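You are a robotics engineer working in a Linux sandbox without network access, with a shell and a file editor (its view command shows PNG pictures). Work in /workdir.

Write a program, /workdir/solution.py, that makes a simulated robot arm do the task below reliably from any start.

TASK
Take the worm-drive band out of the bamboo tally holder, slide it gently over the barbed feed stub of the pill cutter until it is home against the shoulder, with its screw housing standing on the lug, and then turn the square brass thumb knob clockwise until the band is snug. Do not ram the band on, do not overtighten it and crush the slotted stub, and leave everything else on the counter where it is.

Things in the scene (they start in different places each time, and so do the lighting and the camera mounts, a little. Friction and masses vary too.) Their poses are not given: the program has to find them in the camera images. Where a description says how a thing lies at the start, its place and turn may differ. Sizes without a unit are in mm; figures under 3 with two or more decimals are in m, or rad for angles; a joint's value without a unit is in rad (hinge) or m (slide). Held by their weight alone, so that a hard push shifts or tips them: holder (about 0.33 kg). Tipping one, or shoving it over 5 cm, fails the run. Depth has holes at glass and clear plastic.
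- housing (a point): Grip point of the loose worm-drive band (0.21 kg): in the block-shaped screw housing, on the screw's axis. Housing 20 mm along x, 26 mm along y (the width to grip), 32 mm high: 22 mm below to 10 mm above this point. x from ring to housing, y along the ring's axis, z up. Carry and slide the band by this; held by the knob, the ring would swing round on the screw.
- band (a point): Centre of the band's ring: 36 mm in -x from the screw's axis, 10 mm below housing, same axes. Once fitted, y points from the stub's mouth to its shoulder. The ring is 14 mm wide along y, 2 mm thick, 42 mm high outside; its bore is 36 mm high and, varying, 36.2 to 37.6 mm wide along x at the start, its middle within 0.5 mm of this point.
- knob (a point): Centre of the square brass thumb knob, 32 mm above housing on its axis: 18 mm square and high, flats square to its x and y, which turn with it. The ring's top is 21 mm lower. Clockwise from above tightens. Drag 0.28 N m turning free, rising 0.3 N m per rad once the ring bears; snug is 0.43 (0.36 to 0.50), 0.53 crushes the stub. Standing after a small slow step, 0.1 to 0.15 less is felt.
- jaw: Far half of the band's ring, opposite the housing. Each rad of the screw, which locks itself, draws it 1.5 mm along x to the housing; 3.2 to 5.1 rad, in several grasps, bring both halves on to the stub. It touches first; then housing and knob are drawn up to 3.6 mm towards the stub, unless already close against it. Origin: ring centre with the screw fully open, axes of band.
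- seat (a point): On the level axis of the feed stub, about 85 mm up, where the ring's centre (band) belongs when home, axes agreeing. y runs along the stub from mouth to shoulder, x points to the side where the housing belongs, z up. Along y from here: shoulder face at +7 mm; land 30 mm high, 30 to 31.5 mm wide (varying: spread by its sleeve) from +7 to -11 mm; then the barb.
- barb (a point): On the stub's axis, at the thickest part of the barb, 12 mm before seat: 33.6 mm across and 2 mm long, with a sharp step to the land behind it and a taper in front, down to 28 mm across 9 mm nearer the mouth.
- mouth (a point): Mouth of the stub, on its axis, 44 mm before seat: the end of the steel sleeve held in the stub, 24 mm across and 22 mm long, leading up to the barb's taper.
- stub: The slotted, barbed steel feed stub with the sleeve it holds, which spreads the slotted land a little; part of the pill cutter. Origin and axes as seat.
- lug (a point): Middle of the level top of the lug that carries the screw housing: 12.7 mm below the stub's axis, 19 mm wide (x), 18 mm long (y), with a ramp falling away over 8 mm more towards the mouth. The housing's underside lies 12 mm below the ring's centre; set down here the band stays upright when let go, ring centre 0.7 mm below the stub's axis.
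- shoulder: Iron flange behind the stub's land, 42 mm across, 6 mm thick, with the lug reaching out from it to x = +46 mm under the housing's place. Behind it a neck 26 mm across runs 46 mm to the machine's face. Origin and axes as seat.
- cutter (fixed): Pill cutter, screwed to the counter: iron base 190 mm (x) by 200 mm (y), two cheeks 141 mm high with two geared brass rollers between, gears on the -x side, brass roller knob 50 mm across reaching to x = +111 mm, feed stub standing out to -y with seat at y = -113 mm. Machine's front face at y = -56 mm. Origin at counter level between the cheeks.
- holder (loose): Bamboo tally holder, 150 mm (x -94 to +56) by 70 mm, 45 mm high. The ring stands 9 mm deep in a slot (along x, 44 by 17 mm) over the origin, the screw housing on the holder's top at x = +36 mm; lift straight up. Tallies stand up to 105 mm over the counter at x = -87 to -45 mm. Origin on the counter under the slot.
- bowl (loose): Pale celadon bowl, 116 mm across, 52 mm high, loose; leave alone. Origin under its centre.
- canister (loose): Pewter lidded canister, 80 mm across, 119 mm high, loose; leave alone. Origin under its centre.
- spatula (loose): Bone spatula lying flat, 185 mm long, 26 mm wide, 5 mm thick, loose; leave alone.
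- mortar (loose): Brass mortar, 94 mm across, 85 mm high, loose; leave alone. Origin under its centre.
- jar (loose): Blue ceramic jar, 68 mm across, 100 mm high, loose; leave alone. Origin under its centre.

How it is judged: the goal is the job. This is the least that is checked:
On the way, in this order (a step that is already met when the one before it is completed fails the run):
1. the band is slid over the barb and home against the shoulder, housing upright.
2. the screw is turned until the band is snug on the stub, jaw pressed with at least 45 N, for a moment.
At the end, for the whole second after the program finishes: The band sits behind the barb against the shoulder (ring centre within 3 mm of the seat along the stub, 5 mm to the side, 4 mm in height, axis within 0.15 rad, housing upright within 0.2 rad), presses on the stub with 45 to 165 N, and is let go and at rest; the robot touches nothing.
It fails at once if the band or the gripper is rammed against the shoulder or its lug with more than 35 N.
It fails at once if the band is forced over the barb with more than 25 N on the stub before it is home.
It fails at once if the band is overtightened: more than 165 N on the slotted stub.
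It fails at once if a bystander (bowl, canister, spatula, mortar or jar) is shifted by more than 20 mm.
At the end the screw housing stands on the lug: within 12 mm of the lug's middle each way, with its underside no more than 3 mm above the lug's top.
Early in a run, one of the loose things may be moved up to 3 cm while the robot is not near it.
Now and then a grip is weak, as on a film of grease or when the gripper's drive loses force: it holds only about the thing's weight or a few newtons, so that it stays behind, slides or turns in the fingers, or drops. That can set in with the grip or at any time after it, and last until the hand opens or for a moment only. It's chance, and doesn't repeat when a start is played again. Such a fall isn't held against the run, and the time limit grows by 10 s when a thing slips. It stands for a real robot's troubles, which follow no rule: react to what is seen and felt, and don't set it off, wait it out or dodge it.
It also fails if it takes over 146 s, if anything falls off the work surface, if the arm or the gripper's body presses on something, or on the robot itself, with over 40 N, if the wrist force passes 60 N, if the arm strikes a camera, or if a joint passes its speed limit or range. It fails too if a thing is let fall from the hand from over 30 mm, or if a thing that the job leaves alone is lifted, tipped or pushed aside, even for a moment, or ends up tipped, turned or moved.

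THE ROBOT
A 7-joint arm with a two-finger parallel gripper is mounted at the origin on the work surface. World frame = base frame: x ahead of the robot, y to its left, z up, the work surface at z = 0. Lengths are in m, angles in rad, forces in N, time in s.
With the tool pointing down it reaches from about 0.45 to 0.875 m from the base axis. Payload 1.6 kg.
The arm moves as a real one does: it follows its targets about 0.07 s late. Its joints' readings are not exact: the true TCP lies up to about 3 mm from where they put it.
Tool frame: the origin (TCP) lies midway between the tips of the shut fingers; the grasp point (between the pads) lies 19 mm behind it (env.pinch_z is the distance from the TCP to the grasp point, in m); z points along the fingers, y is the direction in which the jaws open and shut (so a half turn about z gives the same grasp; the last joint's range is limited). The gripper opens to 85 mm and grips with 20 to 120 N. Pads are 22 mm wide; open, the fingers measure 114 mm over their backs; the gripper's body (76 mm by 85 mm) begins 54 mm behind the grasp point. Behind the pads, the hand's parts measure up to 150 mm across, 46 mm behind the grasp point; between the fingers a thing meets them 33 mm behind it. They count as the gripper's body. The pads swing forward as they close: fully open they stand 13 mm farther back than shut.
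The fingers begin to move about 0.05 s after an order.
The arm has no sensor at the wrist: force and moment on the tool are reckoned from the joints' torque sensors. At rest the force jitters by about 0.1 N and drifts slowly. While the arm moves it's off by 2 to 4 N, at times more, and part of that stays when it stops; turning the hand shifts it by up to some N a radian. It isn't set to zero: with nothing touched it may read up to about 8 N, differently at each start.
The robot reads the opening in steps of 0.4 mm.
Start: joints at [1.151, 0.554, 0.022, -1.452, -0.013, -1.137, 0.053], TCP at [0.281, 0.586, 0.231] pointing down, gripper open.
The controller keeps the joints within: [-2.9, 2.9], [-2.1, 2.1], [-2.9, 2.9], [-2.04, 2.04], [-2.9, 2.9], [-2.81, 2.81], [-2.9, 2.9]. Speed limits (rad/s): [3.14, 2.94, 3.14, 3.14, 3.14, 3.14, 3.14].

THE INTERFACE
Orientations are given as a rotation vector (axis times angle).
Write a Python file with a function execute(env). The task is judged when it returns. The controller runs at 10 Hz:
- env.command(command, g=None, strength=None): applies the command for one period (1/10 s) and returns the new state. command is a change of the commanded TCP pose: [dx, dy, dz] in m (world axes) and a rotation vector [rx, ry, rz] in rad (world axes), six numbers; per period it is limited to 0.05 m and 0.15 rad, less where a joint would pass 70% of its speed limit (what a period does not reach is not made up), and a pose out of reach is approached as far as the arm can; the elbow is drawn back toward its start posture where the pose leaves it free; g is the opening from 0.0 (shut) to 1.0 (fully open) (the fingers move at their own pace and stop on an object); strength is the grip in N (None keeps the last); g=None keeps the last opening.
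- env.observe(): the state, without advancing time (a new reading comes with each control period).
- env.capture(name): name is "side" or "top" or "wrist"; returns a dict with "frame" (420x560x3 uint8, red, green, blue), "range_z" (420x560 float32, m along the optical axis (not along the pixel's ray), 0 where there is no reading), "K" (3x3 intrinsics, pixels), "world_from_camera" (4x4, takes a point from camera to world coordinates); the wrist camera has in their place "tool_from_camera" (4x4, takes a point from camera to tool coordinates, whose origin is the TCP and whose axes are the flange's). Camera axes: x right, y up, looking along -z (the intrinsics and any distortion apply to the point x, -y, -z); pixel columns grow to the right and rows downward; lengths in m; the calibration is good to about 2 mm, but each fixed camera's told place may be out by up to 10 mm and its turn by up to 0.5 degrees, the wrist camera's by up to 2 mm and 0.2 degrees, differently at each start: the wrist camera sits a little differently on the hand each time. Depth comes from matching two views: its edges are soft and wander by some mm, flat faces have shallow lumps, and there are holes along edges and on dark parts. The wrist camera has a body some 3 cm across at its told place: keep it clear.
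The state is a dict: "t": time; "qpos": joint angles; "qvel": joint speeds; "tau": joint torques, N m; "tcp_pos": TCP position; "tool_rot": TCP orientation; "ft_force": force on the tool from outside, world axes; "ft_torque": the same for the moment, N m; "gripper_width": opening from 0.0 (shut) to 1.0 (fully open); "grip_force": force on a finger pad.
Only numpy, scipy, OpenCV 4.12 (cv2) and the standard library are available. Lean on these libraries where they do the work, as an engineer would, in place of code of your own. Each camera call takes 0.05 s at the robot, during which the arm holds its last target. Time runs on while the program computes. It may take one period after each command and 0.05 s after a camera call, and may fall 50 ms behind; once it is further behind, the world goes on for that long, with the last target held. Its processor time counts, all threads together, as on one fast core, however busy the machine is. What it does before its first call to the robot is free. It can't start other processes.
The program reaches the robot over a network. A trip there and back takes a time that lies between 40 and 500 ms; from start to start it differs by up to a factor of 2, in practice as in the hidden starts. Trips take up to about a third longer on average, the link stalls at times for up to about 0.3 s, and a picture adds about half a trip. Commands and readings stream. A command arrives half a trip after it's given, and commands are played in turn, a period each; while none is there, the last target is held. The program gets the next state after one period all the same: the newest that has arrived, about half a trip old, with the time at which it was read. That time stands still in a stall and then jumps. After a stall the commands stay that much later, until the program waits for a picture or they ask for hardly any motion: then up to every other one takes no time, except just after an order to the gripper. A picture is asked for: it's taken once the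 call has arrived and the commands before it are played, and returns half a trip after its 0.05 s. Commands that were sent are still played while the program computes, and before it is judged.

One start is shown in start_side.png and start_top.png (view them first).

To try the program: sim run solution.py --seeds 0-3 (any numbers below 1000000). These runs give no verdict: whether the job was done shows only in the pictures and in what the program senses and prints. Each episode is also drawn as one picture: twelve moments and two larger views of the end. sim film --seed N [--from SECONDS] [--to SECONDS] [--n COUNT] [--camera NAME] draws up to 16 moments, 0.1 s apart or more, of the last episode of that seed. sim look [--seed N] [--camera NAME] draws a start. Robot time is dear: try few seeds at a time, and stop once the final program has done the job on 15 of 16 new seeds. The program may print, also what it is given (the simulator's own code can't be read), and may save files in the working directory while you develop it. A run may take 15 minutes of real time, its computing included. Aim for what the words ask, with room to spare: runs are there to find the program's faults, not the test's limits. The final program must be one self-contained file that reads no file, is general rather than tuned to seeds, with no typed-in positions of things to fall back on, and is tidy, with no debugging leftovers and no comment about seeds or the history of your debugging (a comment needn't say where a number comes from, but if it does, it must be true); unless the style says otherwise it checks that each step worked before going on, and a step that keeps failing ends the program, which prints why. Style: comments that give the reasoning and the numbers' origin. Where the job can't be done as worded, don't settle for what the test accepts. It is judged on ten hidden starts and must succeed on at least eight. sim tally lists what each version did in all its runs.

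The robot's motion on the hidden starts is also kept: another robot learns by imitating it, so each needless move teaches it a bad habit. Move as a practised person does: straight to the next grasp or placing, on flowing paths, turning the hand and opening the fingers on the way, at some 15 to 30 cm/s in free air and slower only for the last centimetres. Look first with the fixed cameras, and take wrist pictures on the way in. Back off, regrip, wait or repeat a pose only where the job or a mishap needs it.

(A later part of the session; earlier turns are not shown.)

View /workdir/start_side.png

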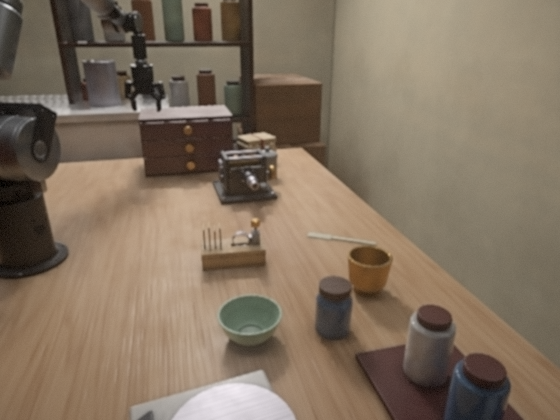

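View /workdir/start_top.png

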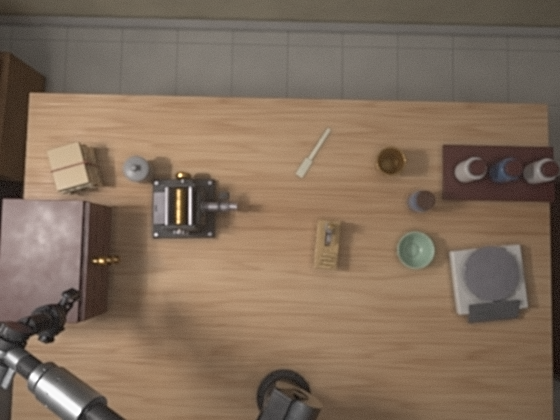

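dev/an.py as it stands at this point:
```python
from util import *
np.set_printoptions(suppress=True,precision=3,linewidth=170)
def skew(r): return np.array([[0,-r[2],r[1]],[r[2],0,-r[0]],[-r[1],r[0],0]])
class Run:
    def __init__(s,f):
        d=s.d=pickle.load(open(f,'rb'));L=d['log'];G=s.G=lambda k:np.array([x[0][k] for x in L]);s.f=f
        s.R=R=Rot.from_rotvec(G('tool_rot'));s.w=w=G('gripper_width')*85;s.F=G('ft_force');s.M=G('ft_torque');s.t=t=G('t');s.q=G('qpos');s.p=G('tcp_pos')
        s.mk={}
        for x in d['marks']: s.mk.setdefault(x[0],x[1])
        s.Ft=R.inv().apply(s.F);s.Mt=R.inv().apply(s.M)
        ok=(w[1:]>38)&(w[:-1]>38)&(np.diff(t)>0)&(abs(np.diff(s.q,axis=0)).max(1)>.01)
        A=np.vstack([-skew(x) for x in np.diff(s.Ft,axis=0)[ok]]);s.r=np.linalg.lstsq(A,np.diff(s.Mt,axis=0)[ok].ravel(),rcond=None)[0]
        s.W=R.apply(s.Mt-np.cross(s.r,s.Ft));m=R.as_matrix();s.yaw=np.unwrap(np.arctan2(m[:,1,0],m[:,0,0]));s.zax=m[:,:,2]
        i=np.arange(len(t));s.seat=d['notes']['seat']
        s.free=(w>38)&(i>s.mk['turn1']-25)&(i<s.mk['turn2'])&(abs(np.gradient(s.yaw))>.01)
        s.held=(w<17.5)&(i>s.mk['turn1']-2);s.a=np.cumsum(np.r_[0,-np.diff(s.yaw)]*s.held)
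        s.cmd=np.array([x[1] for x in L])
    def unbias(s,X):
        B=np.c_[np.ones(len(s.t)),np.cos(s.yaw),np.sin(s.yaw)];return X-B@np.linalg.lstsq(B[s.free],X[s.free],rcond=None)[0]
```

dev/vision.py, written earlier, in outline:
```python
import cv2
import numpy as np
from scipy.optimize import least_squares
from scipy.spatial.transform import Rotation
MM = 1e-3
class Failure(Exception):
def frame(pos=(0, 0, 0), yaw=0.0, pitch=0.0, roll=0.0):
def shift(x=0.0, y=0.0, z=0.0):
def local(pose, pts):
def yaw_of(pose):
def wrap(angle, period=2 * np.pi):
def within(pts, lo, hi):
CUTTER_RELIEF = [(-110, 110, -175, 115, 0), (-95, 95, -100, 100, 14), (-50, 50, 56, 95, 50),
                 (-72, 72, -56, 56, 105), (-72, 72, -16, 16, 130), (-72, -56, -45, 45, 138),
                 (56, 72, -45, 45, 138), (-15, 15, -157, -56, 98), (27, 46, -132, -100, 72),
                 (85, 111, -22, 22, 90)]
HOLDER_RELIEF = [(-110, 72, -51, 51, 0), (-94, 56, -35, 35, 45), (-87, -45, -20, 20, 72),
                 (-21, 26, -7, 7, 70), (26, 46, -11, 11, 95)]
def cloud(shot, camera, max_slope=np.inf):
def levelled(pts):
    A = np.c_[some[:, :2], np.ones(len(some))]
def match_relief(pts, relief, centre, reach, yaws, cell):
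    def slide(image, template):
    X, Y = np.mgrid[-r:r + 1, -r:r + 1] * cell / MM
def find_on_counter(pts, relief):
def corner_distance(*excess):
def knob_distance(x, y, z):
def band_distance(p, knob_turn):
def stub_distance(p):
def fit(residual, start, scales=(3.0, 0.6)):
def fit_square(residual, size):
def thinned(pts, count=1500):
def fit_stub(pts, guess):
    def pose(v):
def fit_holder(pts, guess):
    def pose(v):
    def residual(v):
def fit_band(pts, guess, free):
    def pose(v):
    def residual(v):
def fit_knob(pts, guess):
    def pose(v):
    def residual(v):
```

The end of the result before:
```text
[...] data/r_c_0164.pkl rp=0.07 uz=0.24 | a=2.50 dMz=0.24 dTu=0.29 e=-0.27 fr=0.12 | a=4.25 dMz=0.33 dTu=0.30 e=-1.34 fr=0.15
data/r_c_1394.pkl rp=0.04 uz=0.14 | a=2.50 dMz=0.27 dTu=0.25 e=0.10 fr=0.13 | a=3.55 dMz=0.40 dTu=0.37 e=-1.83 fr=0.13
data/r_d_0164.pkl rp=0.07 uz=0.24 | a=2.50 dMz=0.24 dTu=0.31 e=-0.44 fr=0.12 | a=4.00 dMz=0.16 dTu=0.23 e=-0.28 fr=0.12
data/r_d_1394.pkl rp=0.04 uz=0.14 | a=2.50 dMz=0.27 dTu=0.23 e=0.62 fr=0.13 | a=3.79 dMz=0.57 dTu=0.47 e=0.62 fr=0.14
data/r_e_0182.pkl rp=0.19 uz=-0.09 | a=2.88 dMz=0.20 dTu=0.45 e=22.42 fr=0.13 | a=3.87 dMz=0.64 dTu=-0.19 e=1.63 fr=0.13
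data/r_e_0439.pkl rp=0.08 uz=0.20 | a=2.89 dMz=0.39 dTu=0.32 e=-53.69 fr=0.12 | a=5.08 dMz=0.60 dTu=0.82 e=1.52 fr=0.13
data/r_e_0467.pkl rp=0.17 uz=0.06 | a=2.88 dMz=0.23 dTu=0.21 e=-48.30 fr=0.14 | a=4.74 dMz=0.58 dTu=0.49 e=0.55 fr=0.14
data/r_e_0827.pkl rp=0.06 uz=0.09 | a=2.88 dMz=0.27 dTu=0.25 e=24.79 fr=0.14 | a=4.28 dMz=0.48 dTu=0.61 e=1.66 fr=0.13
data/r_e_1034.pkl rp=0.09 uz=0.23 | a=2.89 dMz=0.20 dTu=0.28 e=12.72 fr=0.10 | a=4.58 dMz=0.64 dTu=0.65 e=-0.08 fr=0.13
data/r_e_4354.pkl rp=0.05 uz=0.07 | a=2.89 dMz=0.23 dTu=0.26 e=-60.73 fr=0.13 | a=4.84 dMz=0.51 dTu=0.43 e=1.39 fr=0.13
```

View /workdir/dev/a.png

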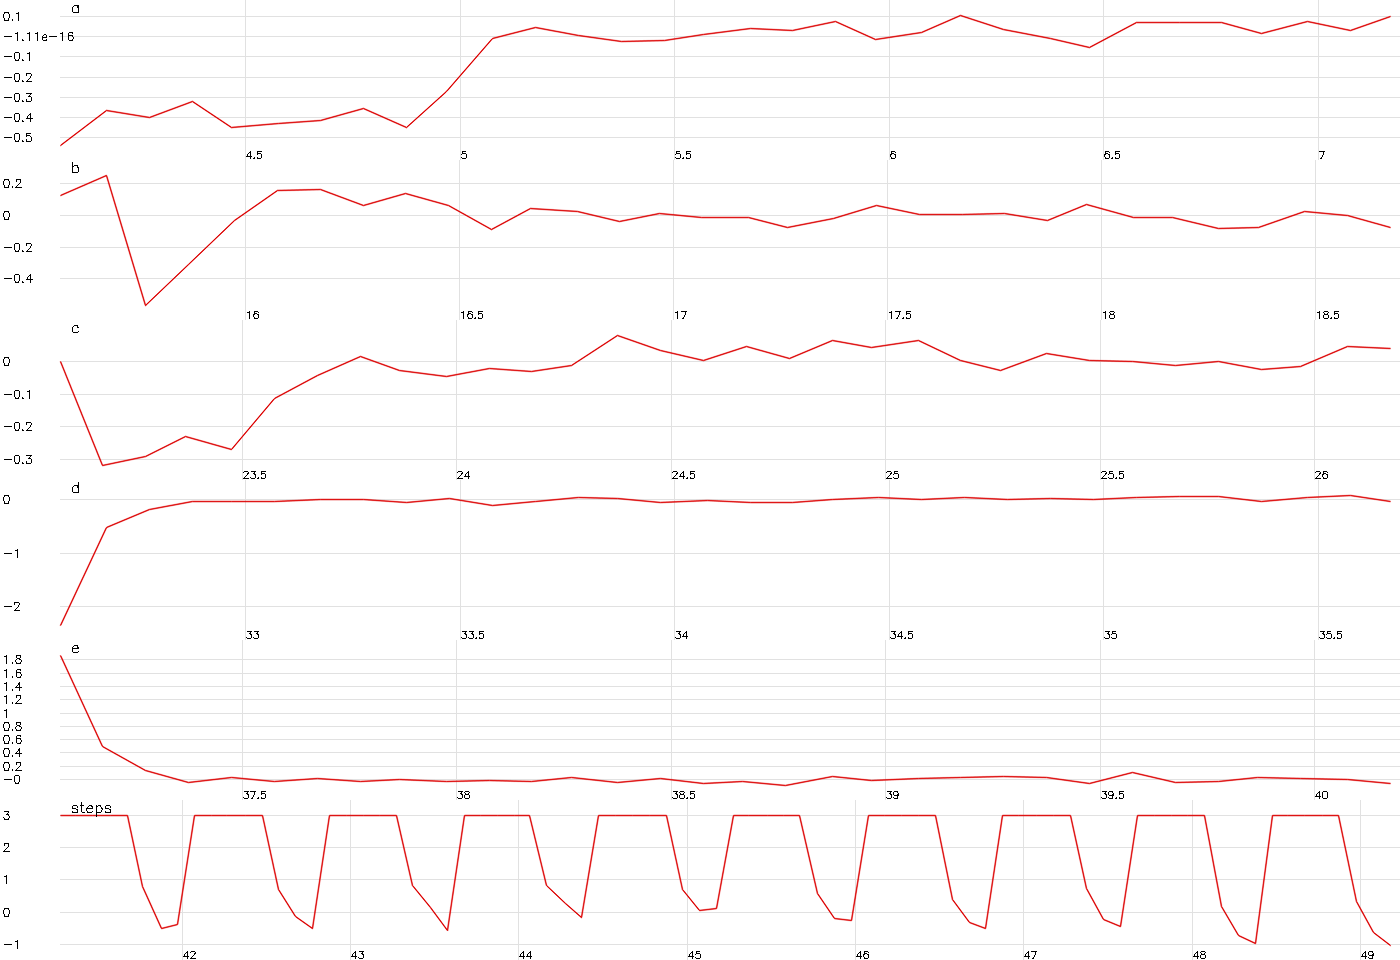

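```bash
cd /workdir/dev; cat > exp.py <<'E'


def _tighten(self, knob):
    arm=self.arm;env=arm.env
    start=arm.at(knob@KNOB_GRIP);start[3]=self.flat_near(yaw_of(knob),arm.target[3]);arm.move([(start,.1,0)])
    lean=np.r_[self.seat[:3,1]*1.5*MM,0,0,0];env.mark('turn1')
    for k,v in enumerate((.02,.02,.01)):
        arm.grip(KNOB_WIDTH);p=start.copy();env.mark('go%d'%k)
        for i in range(30):
            p[3]-=v;q=p+lean*min(1,(i+1)/3)
            if k==1 and i>12: q[:3]+=self.seat[:3,1]*MM*np.sin((i-12)/17*2*np.pi)
            arm.step(q)
        a=p[3];env.mark('op%d'%k)
        for i in range(20): p[3]-=v;arm.step(p+lean,CLEAR if i==0 else None)
        start[3]=a;arm.move([(start,.1,0)],watch=None)
    env.mark('turn2')
Job.tighten=_tighten
E
cat vision.py motion.py task.py exp.py wrap.py | sed 's/TAG/k/' > run.py; cd ..; sim run dev/run.py --seeds 6-7 | grep -v '^    [hsk]'; cd dev; cat > pl9.py <<'E'
from an import *
cols=[]
for f in sorted(glob.glob('data/r_k_*')):
  r=Run(f);S=r.seat[:3,:3]
  for k,v in enumerate((.2,.2,.1)):
    s=slice(r.mk['go%d'%k]+7,r.mk['op%d'%k]+23);t=r.t[s];lag=(r.yaw[s]+v*t)*1e3
    q=r.q[s]*1e3;q=q-np.vander(t-t[0],3)@np.polyfit(t-t[0],q,2)
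    cols.append(plot([('lag',t,np.clip(lag-np.median(lag),-4,4)),('q1 q3 q5 q7',t,np.clip(q[:,::2],-4,4)),('dp',t,(r.p[s]-r.p[s][0])@S*1e3),('tilt',t,(r.zax[s]-r.zax[s][0])@S[:,:2]*1e3)],W=520,H=170))
cv2.imwrite('a.png',np.vstack([np.hstack(cols[:3]),np.hstack(cols[3:])]))
E
python3 pl9.py
```

View /workdir/dev/a.png

```text
seed 6: ran (40.29 s, 0.44 s of it while the program computed)
  peaks (forces smoothed over 0.04 s; joint_speed as a share of its limit): {'wrist_N': 7.78, 'joint_speed': 0.35}
  printed:
    /workdir/dev/data/r_k_0467.pkl [('lift', 7.0), ('insert', 9.6), ('barb', 10.9), ('open', 15.6), ('turn1', 18.5), ('go0', 19.3), ('op0', 22.3), ('go1', 26.1), ('op1', 29.1), ('go2', 32.9), ('op2', 35.9), ('turn2', 38.5)]
seed 7: ran (37.51 s, 0.4 s of it while the program computed)
  peaks (forces smoothed over 0.04 s; joint_speed as a share of its limit): {'wrist_N': 8.96, 'joint_speed': 0.35}
  printed:
    /workdir/dev/data/r_k_0827.pkl [('lift', 6.3), ('insert', 8.2), ('barb', 9.5), ('open', 13.6), ('turn1', 16.5), ('go0', 17.1), ('op0', 20.1), ('go1', 23.7), ('op1', 26.7), ('go2', 30.3), ('op2', 33.3), ('turn2', 35.9)]
seed 6 drawn, picture: /workdir/pics/film_24_6.png
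seed 7 drawn, picture: /workdir/pics/film_24_7.png
2 run
```

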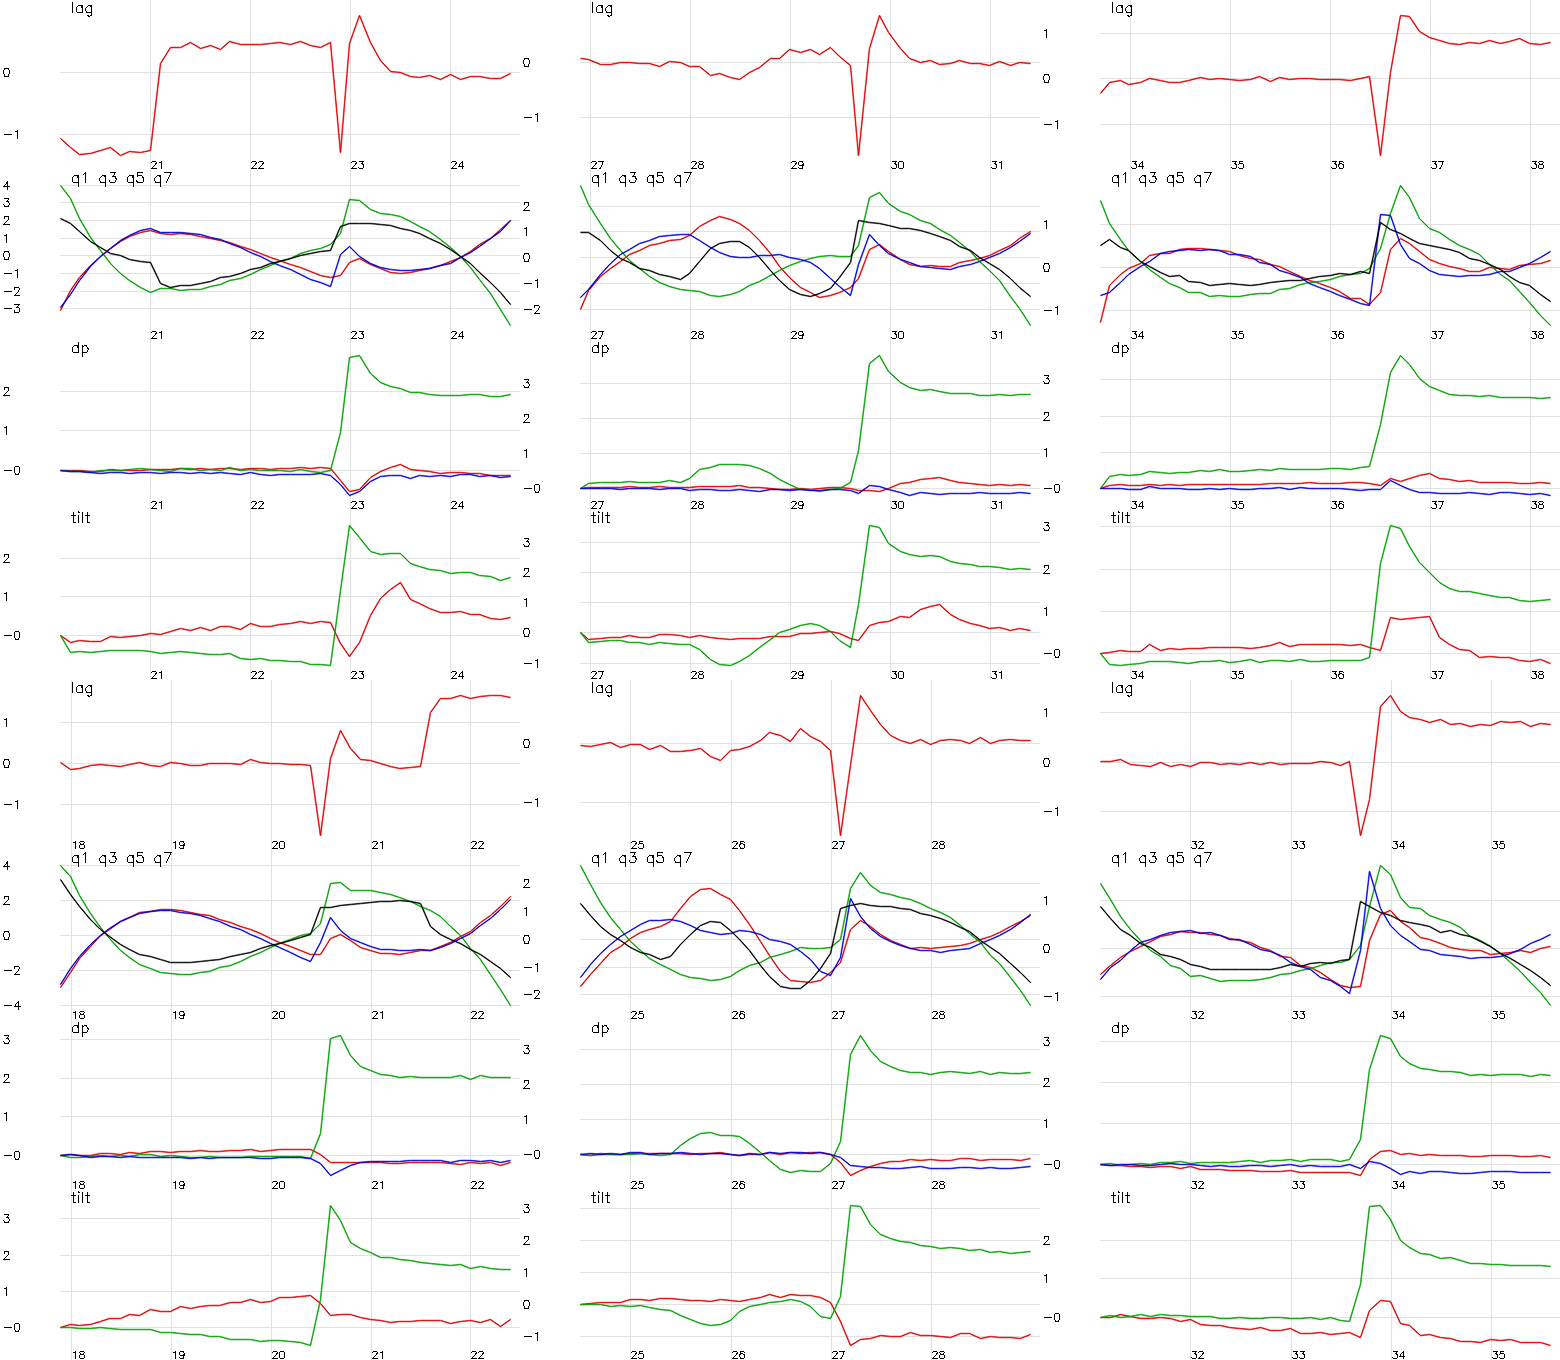

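```bash
cd /workdir/dev; cat > reg.py <<'E'
from an import *
def feats(r,p0=None):
    az=np.arctan2(r.p[:,1],r.p[:,0])[r.mk['turn1']];S=Rot.from_euler('z',az).as_matrix()
    return np.c_[r.p@S[:,:2],r.zax@S[:,:2]]*1e3
def unw(x,per):
    d=np.diff(x);d-=np.round(d/per)*per;return np.r_[0,np.cumsum(d)]
segs=[]
for f in sorted(glob.glob('data/r_k_*')):
  r=Run(f);X=feats(r)
  for k,v in enumerate((.2,.2,.1)):
    s=np.arange(r.mk['op%d'%k]-(0 if k==1 else 8)+4,r.mk['op%d'%k]+15);lag=(r.yaw[s]+v*r.t[s])*1e3;h=r.held[s]
    j=np.argmin(h);q=r.q[s,6]*1e3;vv=np.diff(q)/np.diff(r.t[s]);print(f,k,'q7 step',np.round((q[j+1]-q[j-1])-np.median(vv)*(r.t[s][j+1]-r.t[s][j-1]),2))
    if k==0 and '0827' in f: s,lag,h=s[:-2],lag[:-2],h[:-2]
    if k<2: segs.append(('rel',lag,np.c_[X[s],h]))
for f,end in(('e_4354',4.2),('e_0827',3.7),('e_1034',4.05),('e_0467',4.3),('e_0439',4.35),('e_0182',3.4),('b_0164',3.85),('a_0127',3.8),('b_1394',3.35)):
    r=Run(f'data/r_{f}.pkl');X=feats(r);v={'e':.3,'b':.25,'a':.2}[f[0]]
    m=r.held&(np.arange(len(r.t))>r.mk['turn2']+8)&(r.a<end)&(r.a>(2.98 if f[0]=='e' else 3.08))&(np.gradient(r.yaw)<-.015)
    segs.append((f,unw((r.yaw+v*r.t)[m]*1e3,v/.12),np.c_[X[m],r.held[m]]))
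for name,sel in(('rel',lambda n:n=='rel'),('strokes',lambda n:n!='rel'),('all',lambda n:1)):
    A=np.vstack([x-x.mean(0) for n,y,x in segs if sel(n)]);b=np.hstack([y-y.mean() for n,y,x in segs if sel(n)])
    w=np.ones(len(b))
    for i in range(10):
        c=np.linalg.lstsq(A*w[:,None],b*w,rcond=1e-6)[0];w=1/np.sqrt(1+((b-A@c)/.12)**2)
    print(name,c,b.std(),np.median(abs(b-A@c))*1.5)
    print('   ',[(n,round(float(np.std(y)),2),round(float(np.std(y-x@c)),2)) for n,y,x in segs])
E
python3 reg.py
```

```text
data/r_k_0467.pkl 0 q7 step 1.16
data/r_k_0467.pkl 1 q7 step 1.12
data/r_k_0467.pkl 2 q7 step 1.14
data/r_k_0827.pkl 0 q7 step 1.02
data/r_k_0827.pkl 1 q7 step -0.03
data/r_k_0827.pkl 2 q7 step 1.09
rel [ 0.167  1.922 -0.123 -1.101  1.625] 0.4665108488645617 0.0537212497944551
    [('rel', 0.44, 0.05), ('rel', 0.61, 0.06), ('rel', 0.48, 0.05), ('rel', 0.3, 0.04), ('e_4354', 0.06, 0.34), ('e_0827', 0.14, 0.15), ('e_1034', 0.06, 0.33), ('e_0467', 0.11, 0.35), ('e_0439', 0.11, 0.32), ('e_0182', 0.06, 0.07), ('b_0164', 0.12, 0.11), ('a_0127', 0.07, 0.11), ('b_1394', 0.22, 0.18)]
strokes [ 0.534  0.592 -0.138 -0.233  0.   ] 0.10181794924388053 0.04833246448418181
    [('rel', 0.44, 0.62), ('rel', 0.61, 0.43), ('rel', 0.48, 0.49), ('rel', 0.3, 0.19), ('e_4354', 0.06, 0.04), ('e_0827', 0.14, 0.14), ('e_1034', 0.06, 0.08), ('e_0467', 0.11, 0.04), ('e_0439', 0.11, 0.04), ('e_0182', 0.06, 0.05), ('b_0164', 0.12, 0.09), ('a_0127', 0.07, 0.04), ('b_1394', 0.22, 0.22)]
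all [ 0.501  0.741 -0.142 -0.238  1.321] 0.21840427644648264 0.05737852282138967
    [('rel', 0.44, 0.18), ('rel', 0.61, 0.24), ('rel', 0.48, 0.23), ('rel', 0.3, 0.17), ('e_4354', 0.06, 0.04), ('e_0827', 0.14, 0.14), ('e_1034', 0.06, 0.09), ('e_0467', 0.11, 0.05), ('e_0439', 0.11, 0.04), ('e_0182', 0.06, 0.05), ('b_0164', 0.12, 0.1), ('a_0127', 0.07, 0.03), ('b_1394', 0.22, 0.21)]
```

```bash
cd /workdir/dev; cat > pl10.py <<'E'
from an import *
import vision as V
def unw(x,per):
    d=np.diff(x);d-=np.round(d/per)*per;return np.r_[0,np.cumsum(d)]
cols=[]
for f in 'e_4354 e_0827 e_1034 e_0467 e_0439 e_0182 b_0164 a_0127 b_1394'.split():
    r=Run(f'data/r_{f}.pkl');v={'e':.3,'b':.25,'a':.2}[f[0]]
    az=np.arctan2(r.p[:,1],r.p[:,0])[r.mk['turn1']];S=Rot.from_euler('z',az).as_matrix();X=np.c_[r.p@S[:,:2],r.zax@S[:,:2]]*1e3
    raw=(r.yaw+v*r.t)*1e3;st=abs(np.r_[9,np.diff(raw)])<.25;st&=np.r_[False,st[:-1]]&np.r_[False,np.diff(r.t)>0]
    m=r.held&(np.arange(len(r.t))>r.mk['turn2'])&st
    l=unw(raw[m],v/.12);c=l-(X[m]-X[m][0])@[.5,.7,-.14,-.24];u=r.R.apply(np.array([0,0,.2])-r.r);Tt=(r.unbias(r.W)*u).sum(1)/u[:,2]
    cols.append(plot([(f+' raw corr Mz Tu',r.a[m],np.c_[l*.22+.28,c*.22+.28,np.clip(r.unbias(r.M)[m,2],.15,.7),np.clip(Tt[m],.15,.7)])],W=530,H=330))
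cv2.imwrite('a.png',np.vstack([np.hstack(cols[i:i+3]) for i in(0,3,6)]))
d=pickle.load(open('data/r_e_0467.pkl','rb'));seat=d['notes']['seat'];W=[s for s in d['shots'] if s[0]=='wrist'];rows=[]
off=V.pad_offset(V.cloud(W[0][1],W[0][1]['tool_from_camera'],6),W[0][2]['gripper_width']*85)
for _,im,s in W[3:]:
    Q=V.cloud(im,im['tool_from_camera'],6)-off;M=T(s);P=V.local(seat,Q@M[:3,:3].T+M[:3,3]);P=P[V.within(P,(-25,-30,-20),(60,30,56))]
    rows.append(np.hstack([cv2.resize(im['frame'][180:380,150:350,::-1],(322,322)),scat(P,0,1,(-25,60),(-40,40),cm(P[:,2:],-20,55)[:,0],4),scat(P,0,2,(-25,60),(-22,58),cm(P[:,1:2],-20,20)[:,0],4),scat(P,1,2,(-35,35),(-22,58),cm(P[:,:1],-20,60)[:,0],4)]))
cv2.imwrite('b.png',np.vstack(rows));print([ (x[0]['t'].__round__(2),V.local(seat,x[0]['tcp_pos']).round(1)) for x in d['log'][-5:]],W[-1][2]['t'],V.local(seat,W[-1][2]['tcp_pos']))
E
python3 pl10.py
```

View /workdir/dev/a.png

View /workdir/dev/b.png

```text
[(35.17, array([33.3,  4.1, 27.9])), (35.27, array([33.2,  3.8, 28. ])), (35.38, array([33.7,  2.8, 29.2])), (35.47, array([33.1,  1.9, 32. ])), (35.58, array([32.6,  1. , 42. ]))] 36.3667 [33.847  0.247 71.998]
```

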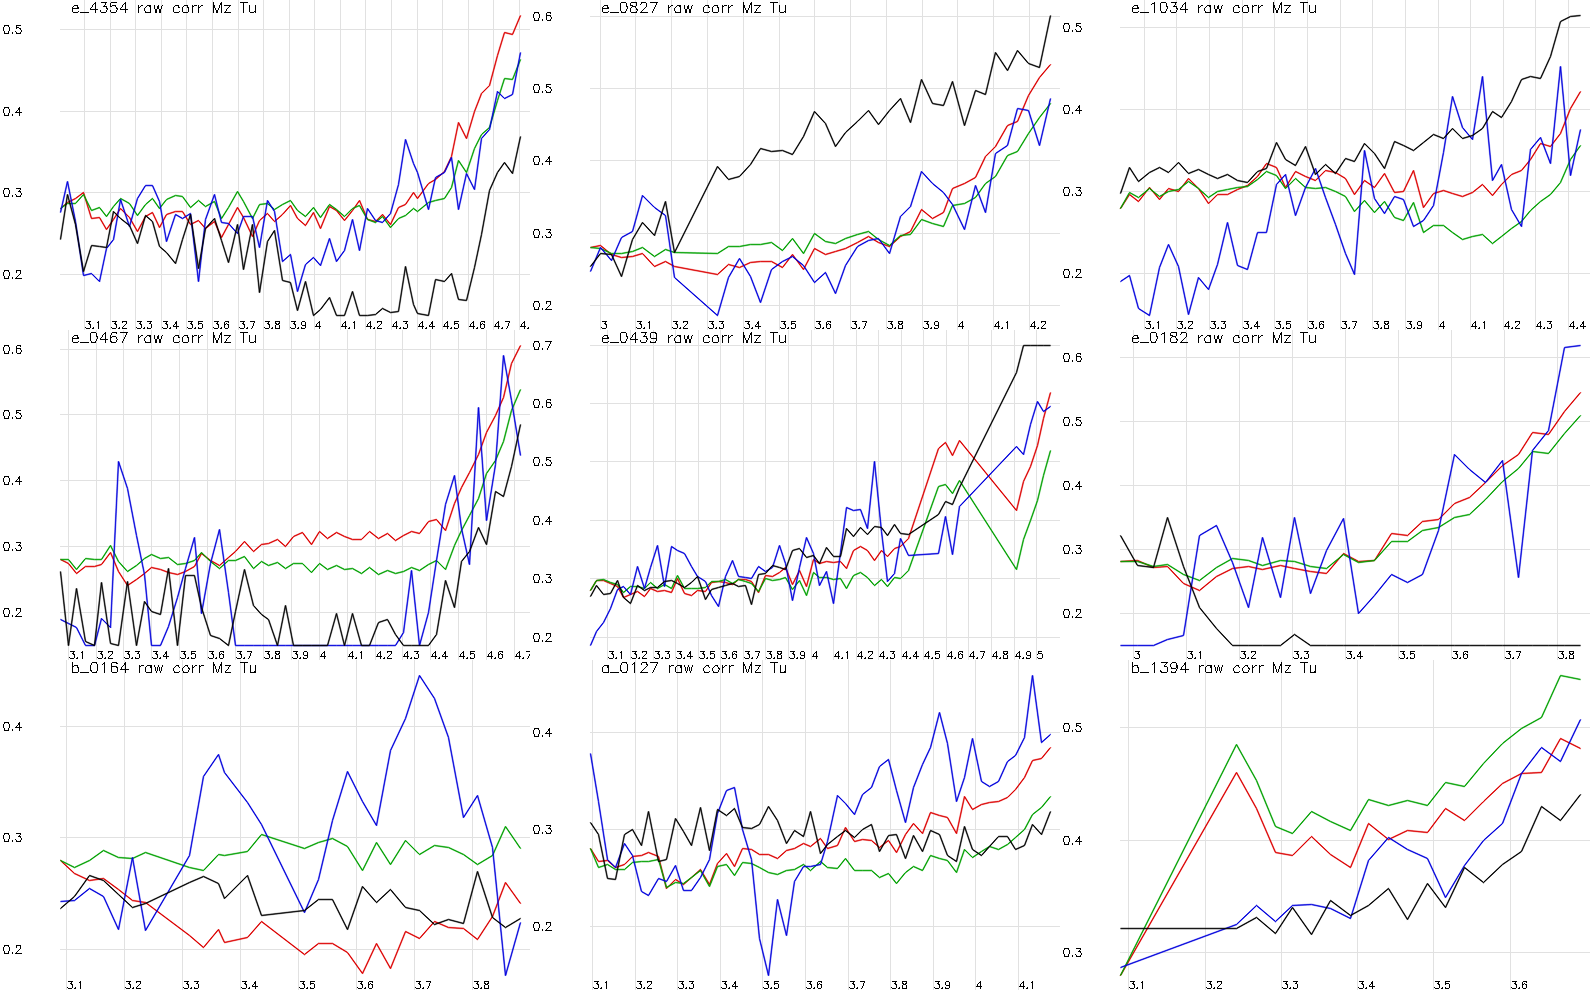

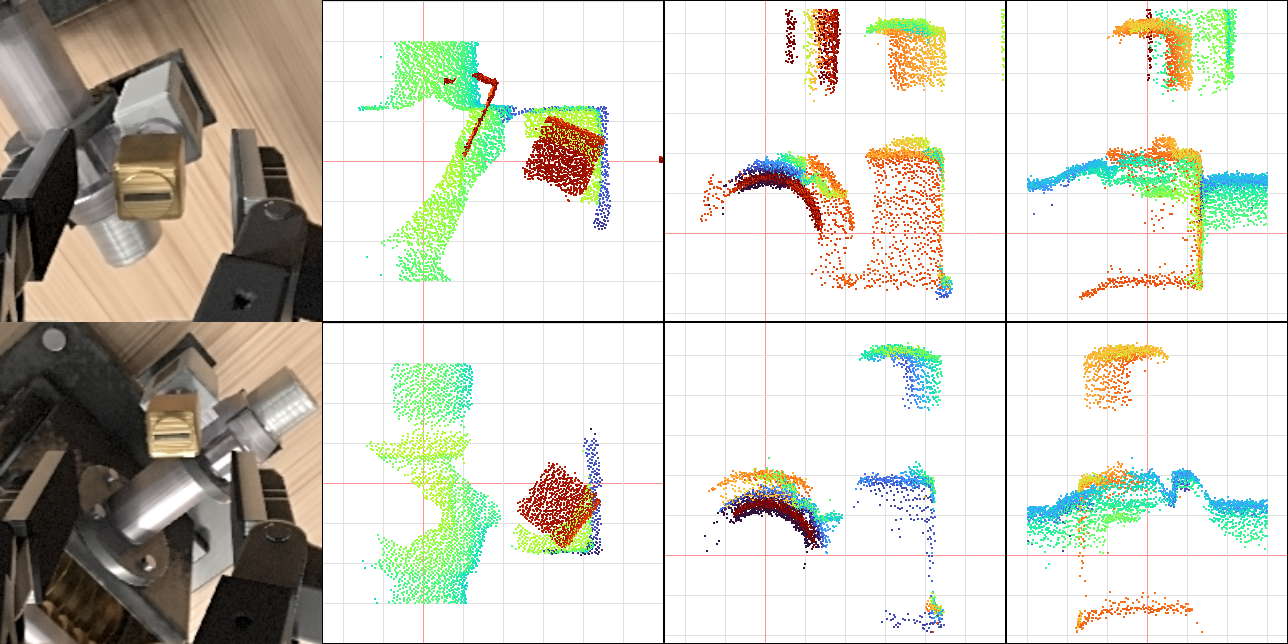

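View /workdir/pics/film_22_6.png

```bash
cd /workdir/dev; cat > j2.py <<'E'
from an import *
import vision as V
for f in('e_0467','e_4354'):
    r=Run(f'data/r_{f}.pkl');S=r.seat[:3,:3];F=r.unbias(r.F)@S;M=r.unbias(r.M)@S
    print(np.c_[r.t,V.local(r.seat,r.p),F,M,r.w,r.yaw-V.yaw_of(r.seat)][-24:].round(2))
ims=[]
for f in sorted(glob.glob('data/r_e_*')):
    d=pickle.load(open(f,'rb'));ims.append(cv2.resize(d['shots'][-1][1]['frame'][190:340,170:330,::-1],None,fx=3,fy=3,interpolation=cv2.INTER_CUBIC))
cv2.imwrite('a.png',np.vstack([np.hstack(ims[:3]),np.hstack(ims[3:])]))
E
python3 j2.py
```

View /workdir/dev/a.png

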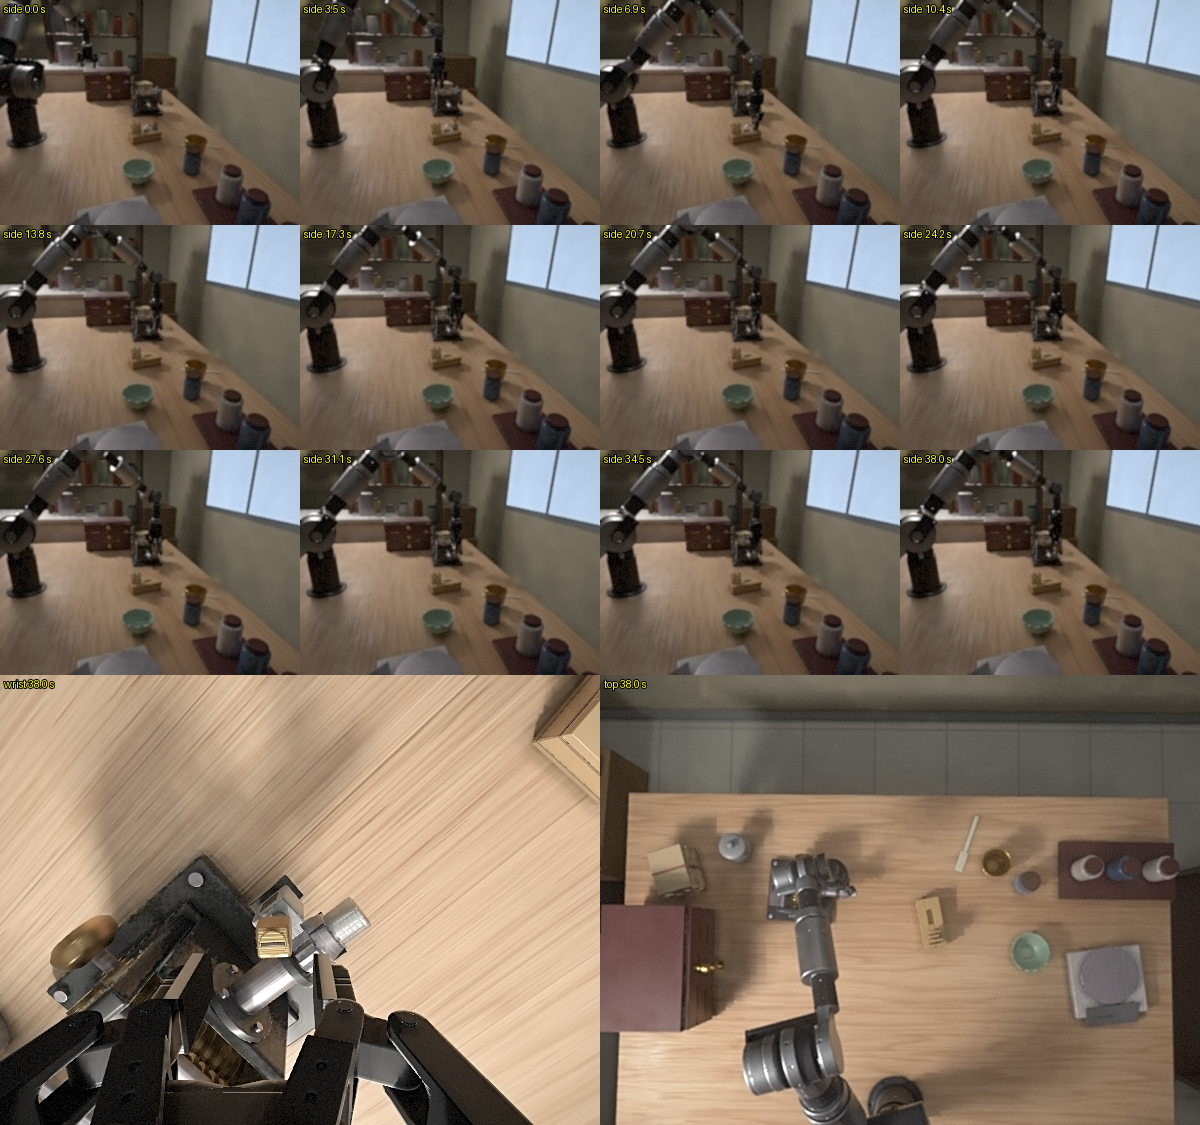

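```text
[[33.28 34.   -0.31 29.24 -1.26 -5.44  3.69 -1.13  0.37  0.2  16.07 -0.33]
 [33.38 33.99 -0.35 29.28 -0.8  -5.61  4.78 -1.23  0.45  0.28 16.07 -0.36]
 [33.48 33.98 -0.42 29.25  0.03 -5.6   4.58 -1.23  0.31  0.36 16.07 -0.39]
 [33.58 33.95 -0.38 29.28 -0.29 -5.92  5.09 -1.26  0.4   0.41 16.07 -0.43]
 [33.67 33.97 -0.41 29.28 -1.21 -5.82  4.6  -1.26  0.52  0.33 16.07 -0.45]
 [33.77 33.93 -0.44 29.24 -1.18 -5.43  5.29 -1.27  0.67  0.27 16.07 -0.48]
 [33.88 33.9  -0.44 29.23 -0.54 -6.47  6.15 -1.44  0.69  0.51 16.07 -0.51]
 [33.98 33.88 -0.49 29.24 -0.55 -5.36  6.4  -1.29  0.79  0.34 16.07 -0.54]
 [34.08 33.86 -0.49 29.23 -0.36 -5.58  5.8  -1.27  0.65  0.43 16.07 -0.57]
 [34.17 33.82 -0.54 29.21  0.64 -6.12  4.92 -1.27  0.34  0.59 16.07 -0.6 ]
 [34.28 33.78 -0.53 29.2   0.78 -5.58  4.88 -1.18  0.28  0.52 16.07 -0.63]
 [34.38 33.77 -0.59 29.18  0.2  -5.17  4.69 -1.12  0.34  0.44 16.07 -0.66]
 [34.48 33.76 -0.54 29.2   0.22 -5.96  6.1  -1.36  0.33  0.39 16.07 -0.68]
 [34.58 33.85 -0.5  29.13 -1.17 -6.94  9.56 -1.51  0.69  0.41 16.07 -0.68]
 [34.68 33.81 -0.49 29.11 -0.97 -7.34  8.6  -1.54  0.61  0.39 16.07 -0.68]
 [34.78 33.78 -0.48 29.16 -0.22 -7.08  7.16 -1.49  0.37  0.4  16.07 -0.68]
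 [34.88 33.8  -0.44 29.15 -0.25 -7.03  7.54 -1.5   0.42  0.41 16.07 -0.68]
 [34.98 33.77 -0.45 29.17 -0.25 -7.02  7.62 -1.51  0.41  0.42 16.07 -0.68]
 [35.08 34.07  0.68 28.75  0.79  0.97  0.78  0.17 -0.04 -0.14 22.01 -0.69]
 [35.17 33.3   4.14 27.87 -0.1   1.71  0.01  0.26  0.01 -0.19 36.68 -0.68]
 [35.28 33.2   3.81 28.03 -0.32  1.47 -0.24  0.23 -0.   -0.22 44.02 -0.68]
 [35.38 33.71  2.77 29.2  -0.37  1.98 -0.98  0.35 -0.03 -0.36 44.02 -0.68]
 [35.47 33.08  1.91 32.01  0.1   1.68 -1.31  0.33 -0.19 -0.29 44.02 -0.68]
 [35.58 32.56  0.98 42.03  0.51  0.33 -2.33  0.12 -0.38 -0.03 44.02 -0.68]]
[[34.12 34.14 -0.99 28.32 -1.83 -4.37  8.94 -0.95  0.73  0.32 16.42  0.01]
 [34.23 34.14 -0.95 28.34 -2.61 -4.7   8.76 -0.97  0.86  0.32 16.42 -0.03]
 [34.33 34.15 -0.92 28.32 -2.36 -4.66  8.89 -0.97  0.86  0.34 16.42 -0.05]
 [34.42 34.08 -0.9  28.3  -3.35 -3.93  9.06 -0.83  1.01  0.28 16.42 -0.08]
 [34.52 34.1  -0.94 28.31 -3.21 -4.89  8.45 -0.94  0.98  0.32 16.42 -0.11]
 [34.62 34.07 -0.94 28.31 -3.   -4.33  9.36 -0.92  0.96  0.3  16.42 -0.14]
 [34.72 34.05 -0.93 28.3  -3.32 -4.76  8.89 -0.97  1.03  0.37 16.42 -0.17]
 [34.83 34.03 -0.94 28.29 -3.   -4.31  7.85 -0.91  0.92  0.38 16.42 -0.2 ]
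 [34.92 34.   -0.95 28.29 -2.79 -4.97  8.45 -1.01  0.9   0.42 16.42 -0.23]
 [35.02 34.   -0.95 28.32 -2.61 -4.38  8.71 -0.93  0.9   0.42 16.42 -0.26]
 [35.12 34.04 -1.   28.29 -2.75 -4.45  9.4  -0.93  1.01  0.42 16.42 -0.29]
 [35.22 33.96 -1.02 28.28 -2.97 -4.82  9.14 -0.99  1.07  0.47 16.42 -0.32]
 [35.33 33.97 -0.96 28.31 -2.54 -4.45  9.52 -0.92  0.96  0.49 16.42 -0.35]
 [35.42 34.   -0.88 28.24 -3.49 -6.19 13.46 -1.29  1.14  0.52 16.42 -0.36]
 [35.53 33.99 -0.81 28.26 -4.2  -7.74 13.43 -1.56  1.24  0.49 16.42 -0.36]
 [35.62 33.94 -0.8  28.26 -2.78 -7.08 11.52 -1.43  0.94  0.5  16.42 -0.36]
 [35.72 33.94 -0.82 28.25 -2.97 -7.08 11.79 -1.45  0.99  0.49 16.42 -0.36]
 [35.83 33.92 -0.81 28.26 -3.18 -7.14 11.97 -1.44  1.    0.51 16.42 -0.36]
 [35.92 34.75  1.58 27.57 -0.38  0.22  0.35  0.04  0.09 -0.01 28.3  -0.36]
 [36.02 34.09  2.07 27.2  -0.14  0.1  -0.03  0.02 -0.   -0.01 42.97 -0.36]
 [36.13 34.33  1.6  27.67 -0.18  0.42 -0.43  0.08 -0.01 -0.02 44.02 -0.36]
 [36.23 34.63  1.26 29.7   0.45  0.74 -1.68  0.1  -0.11 -0.03 44.02 -0.36]
 [36.33 33.55  0.15 34.69 -0.48  0.21 -1.    0.03  0.03 -0.03 44.02 -0.36]
 [36.43 33.97 -0.15 46.94  0.48 -0.38 -1.   -0.05 -0.12  0.01 44.02 -0.36]]
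```

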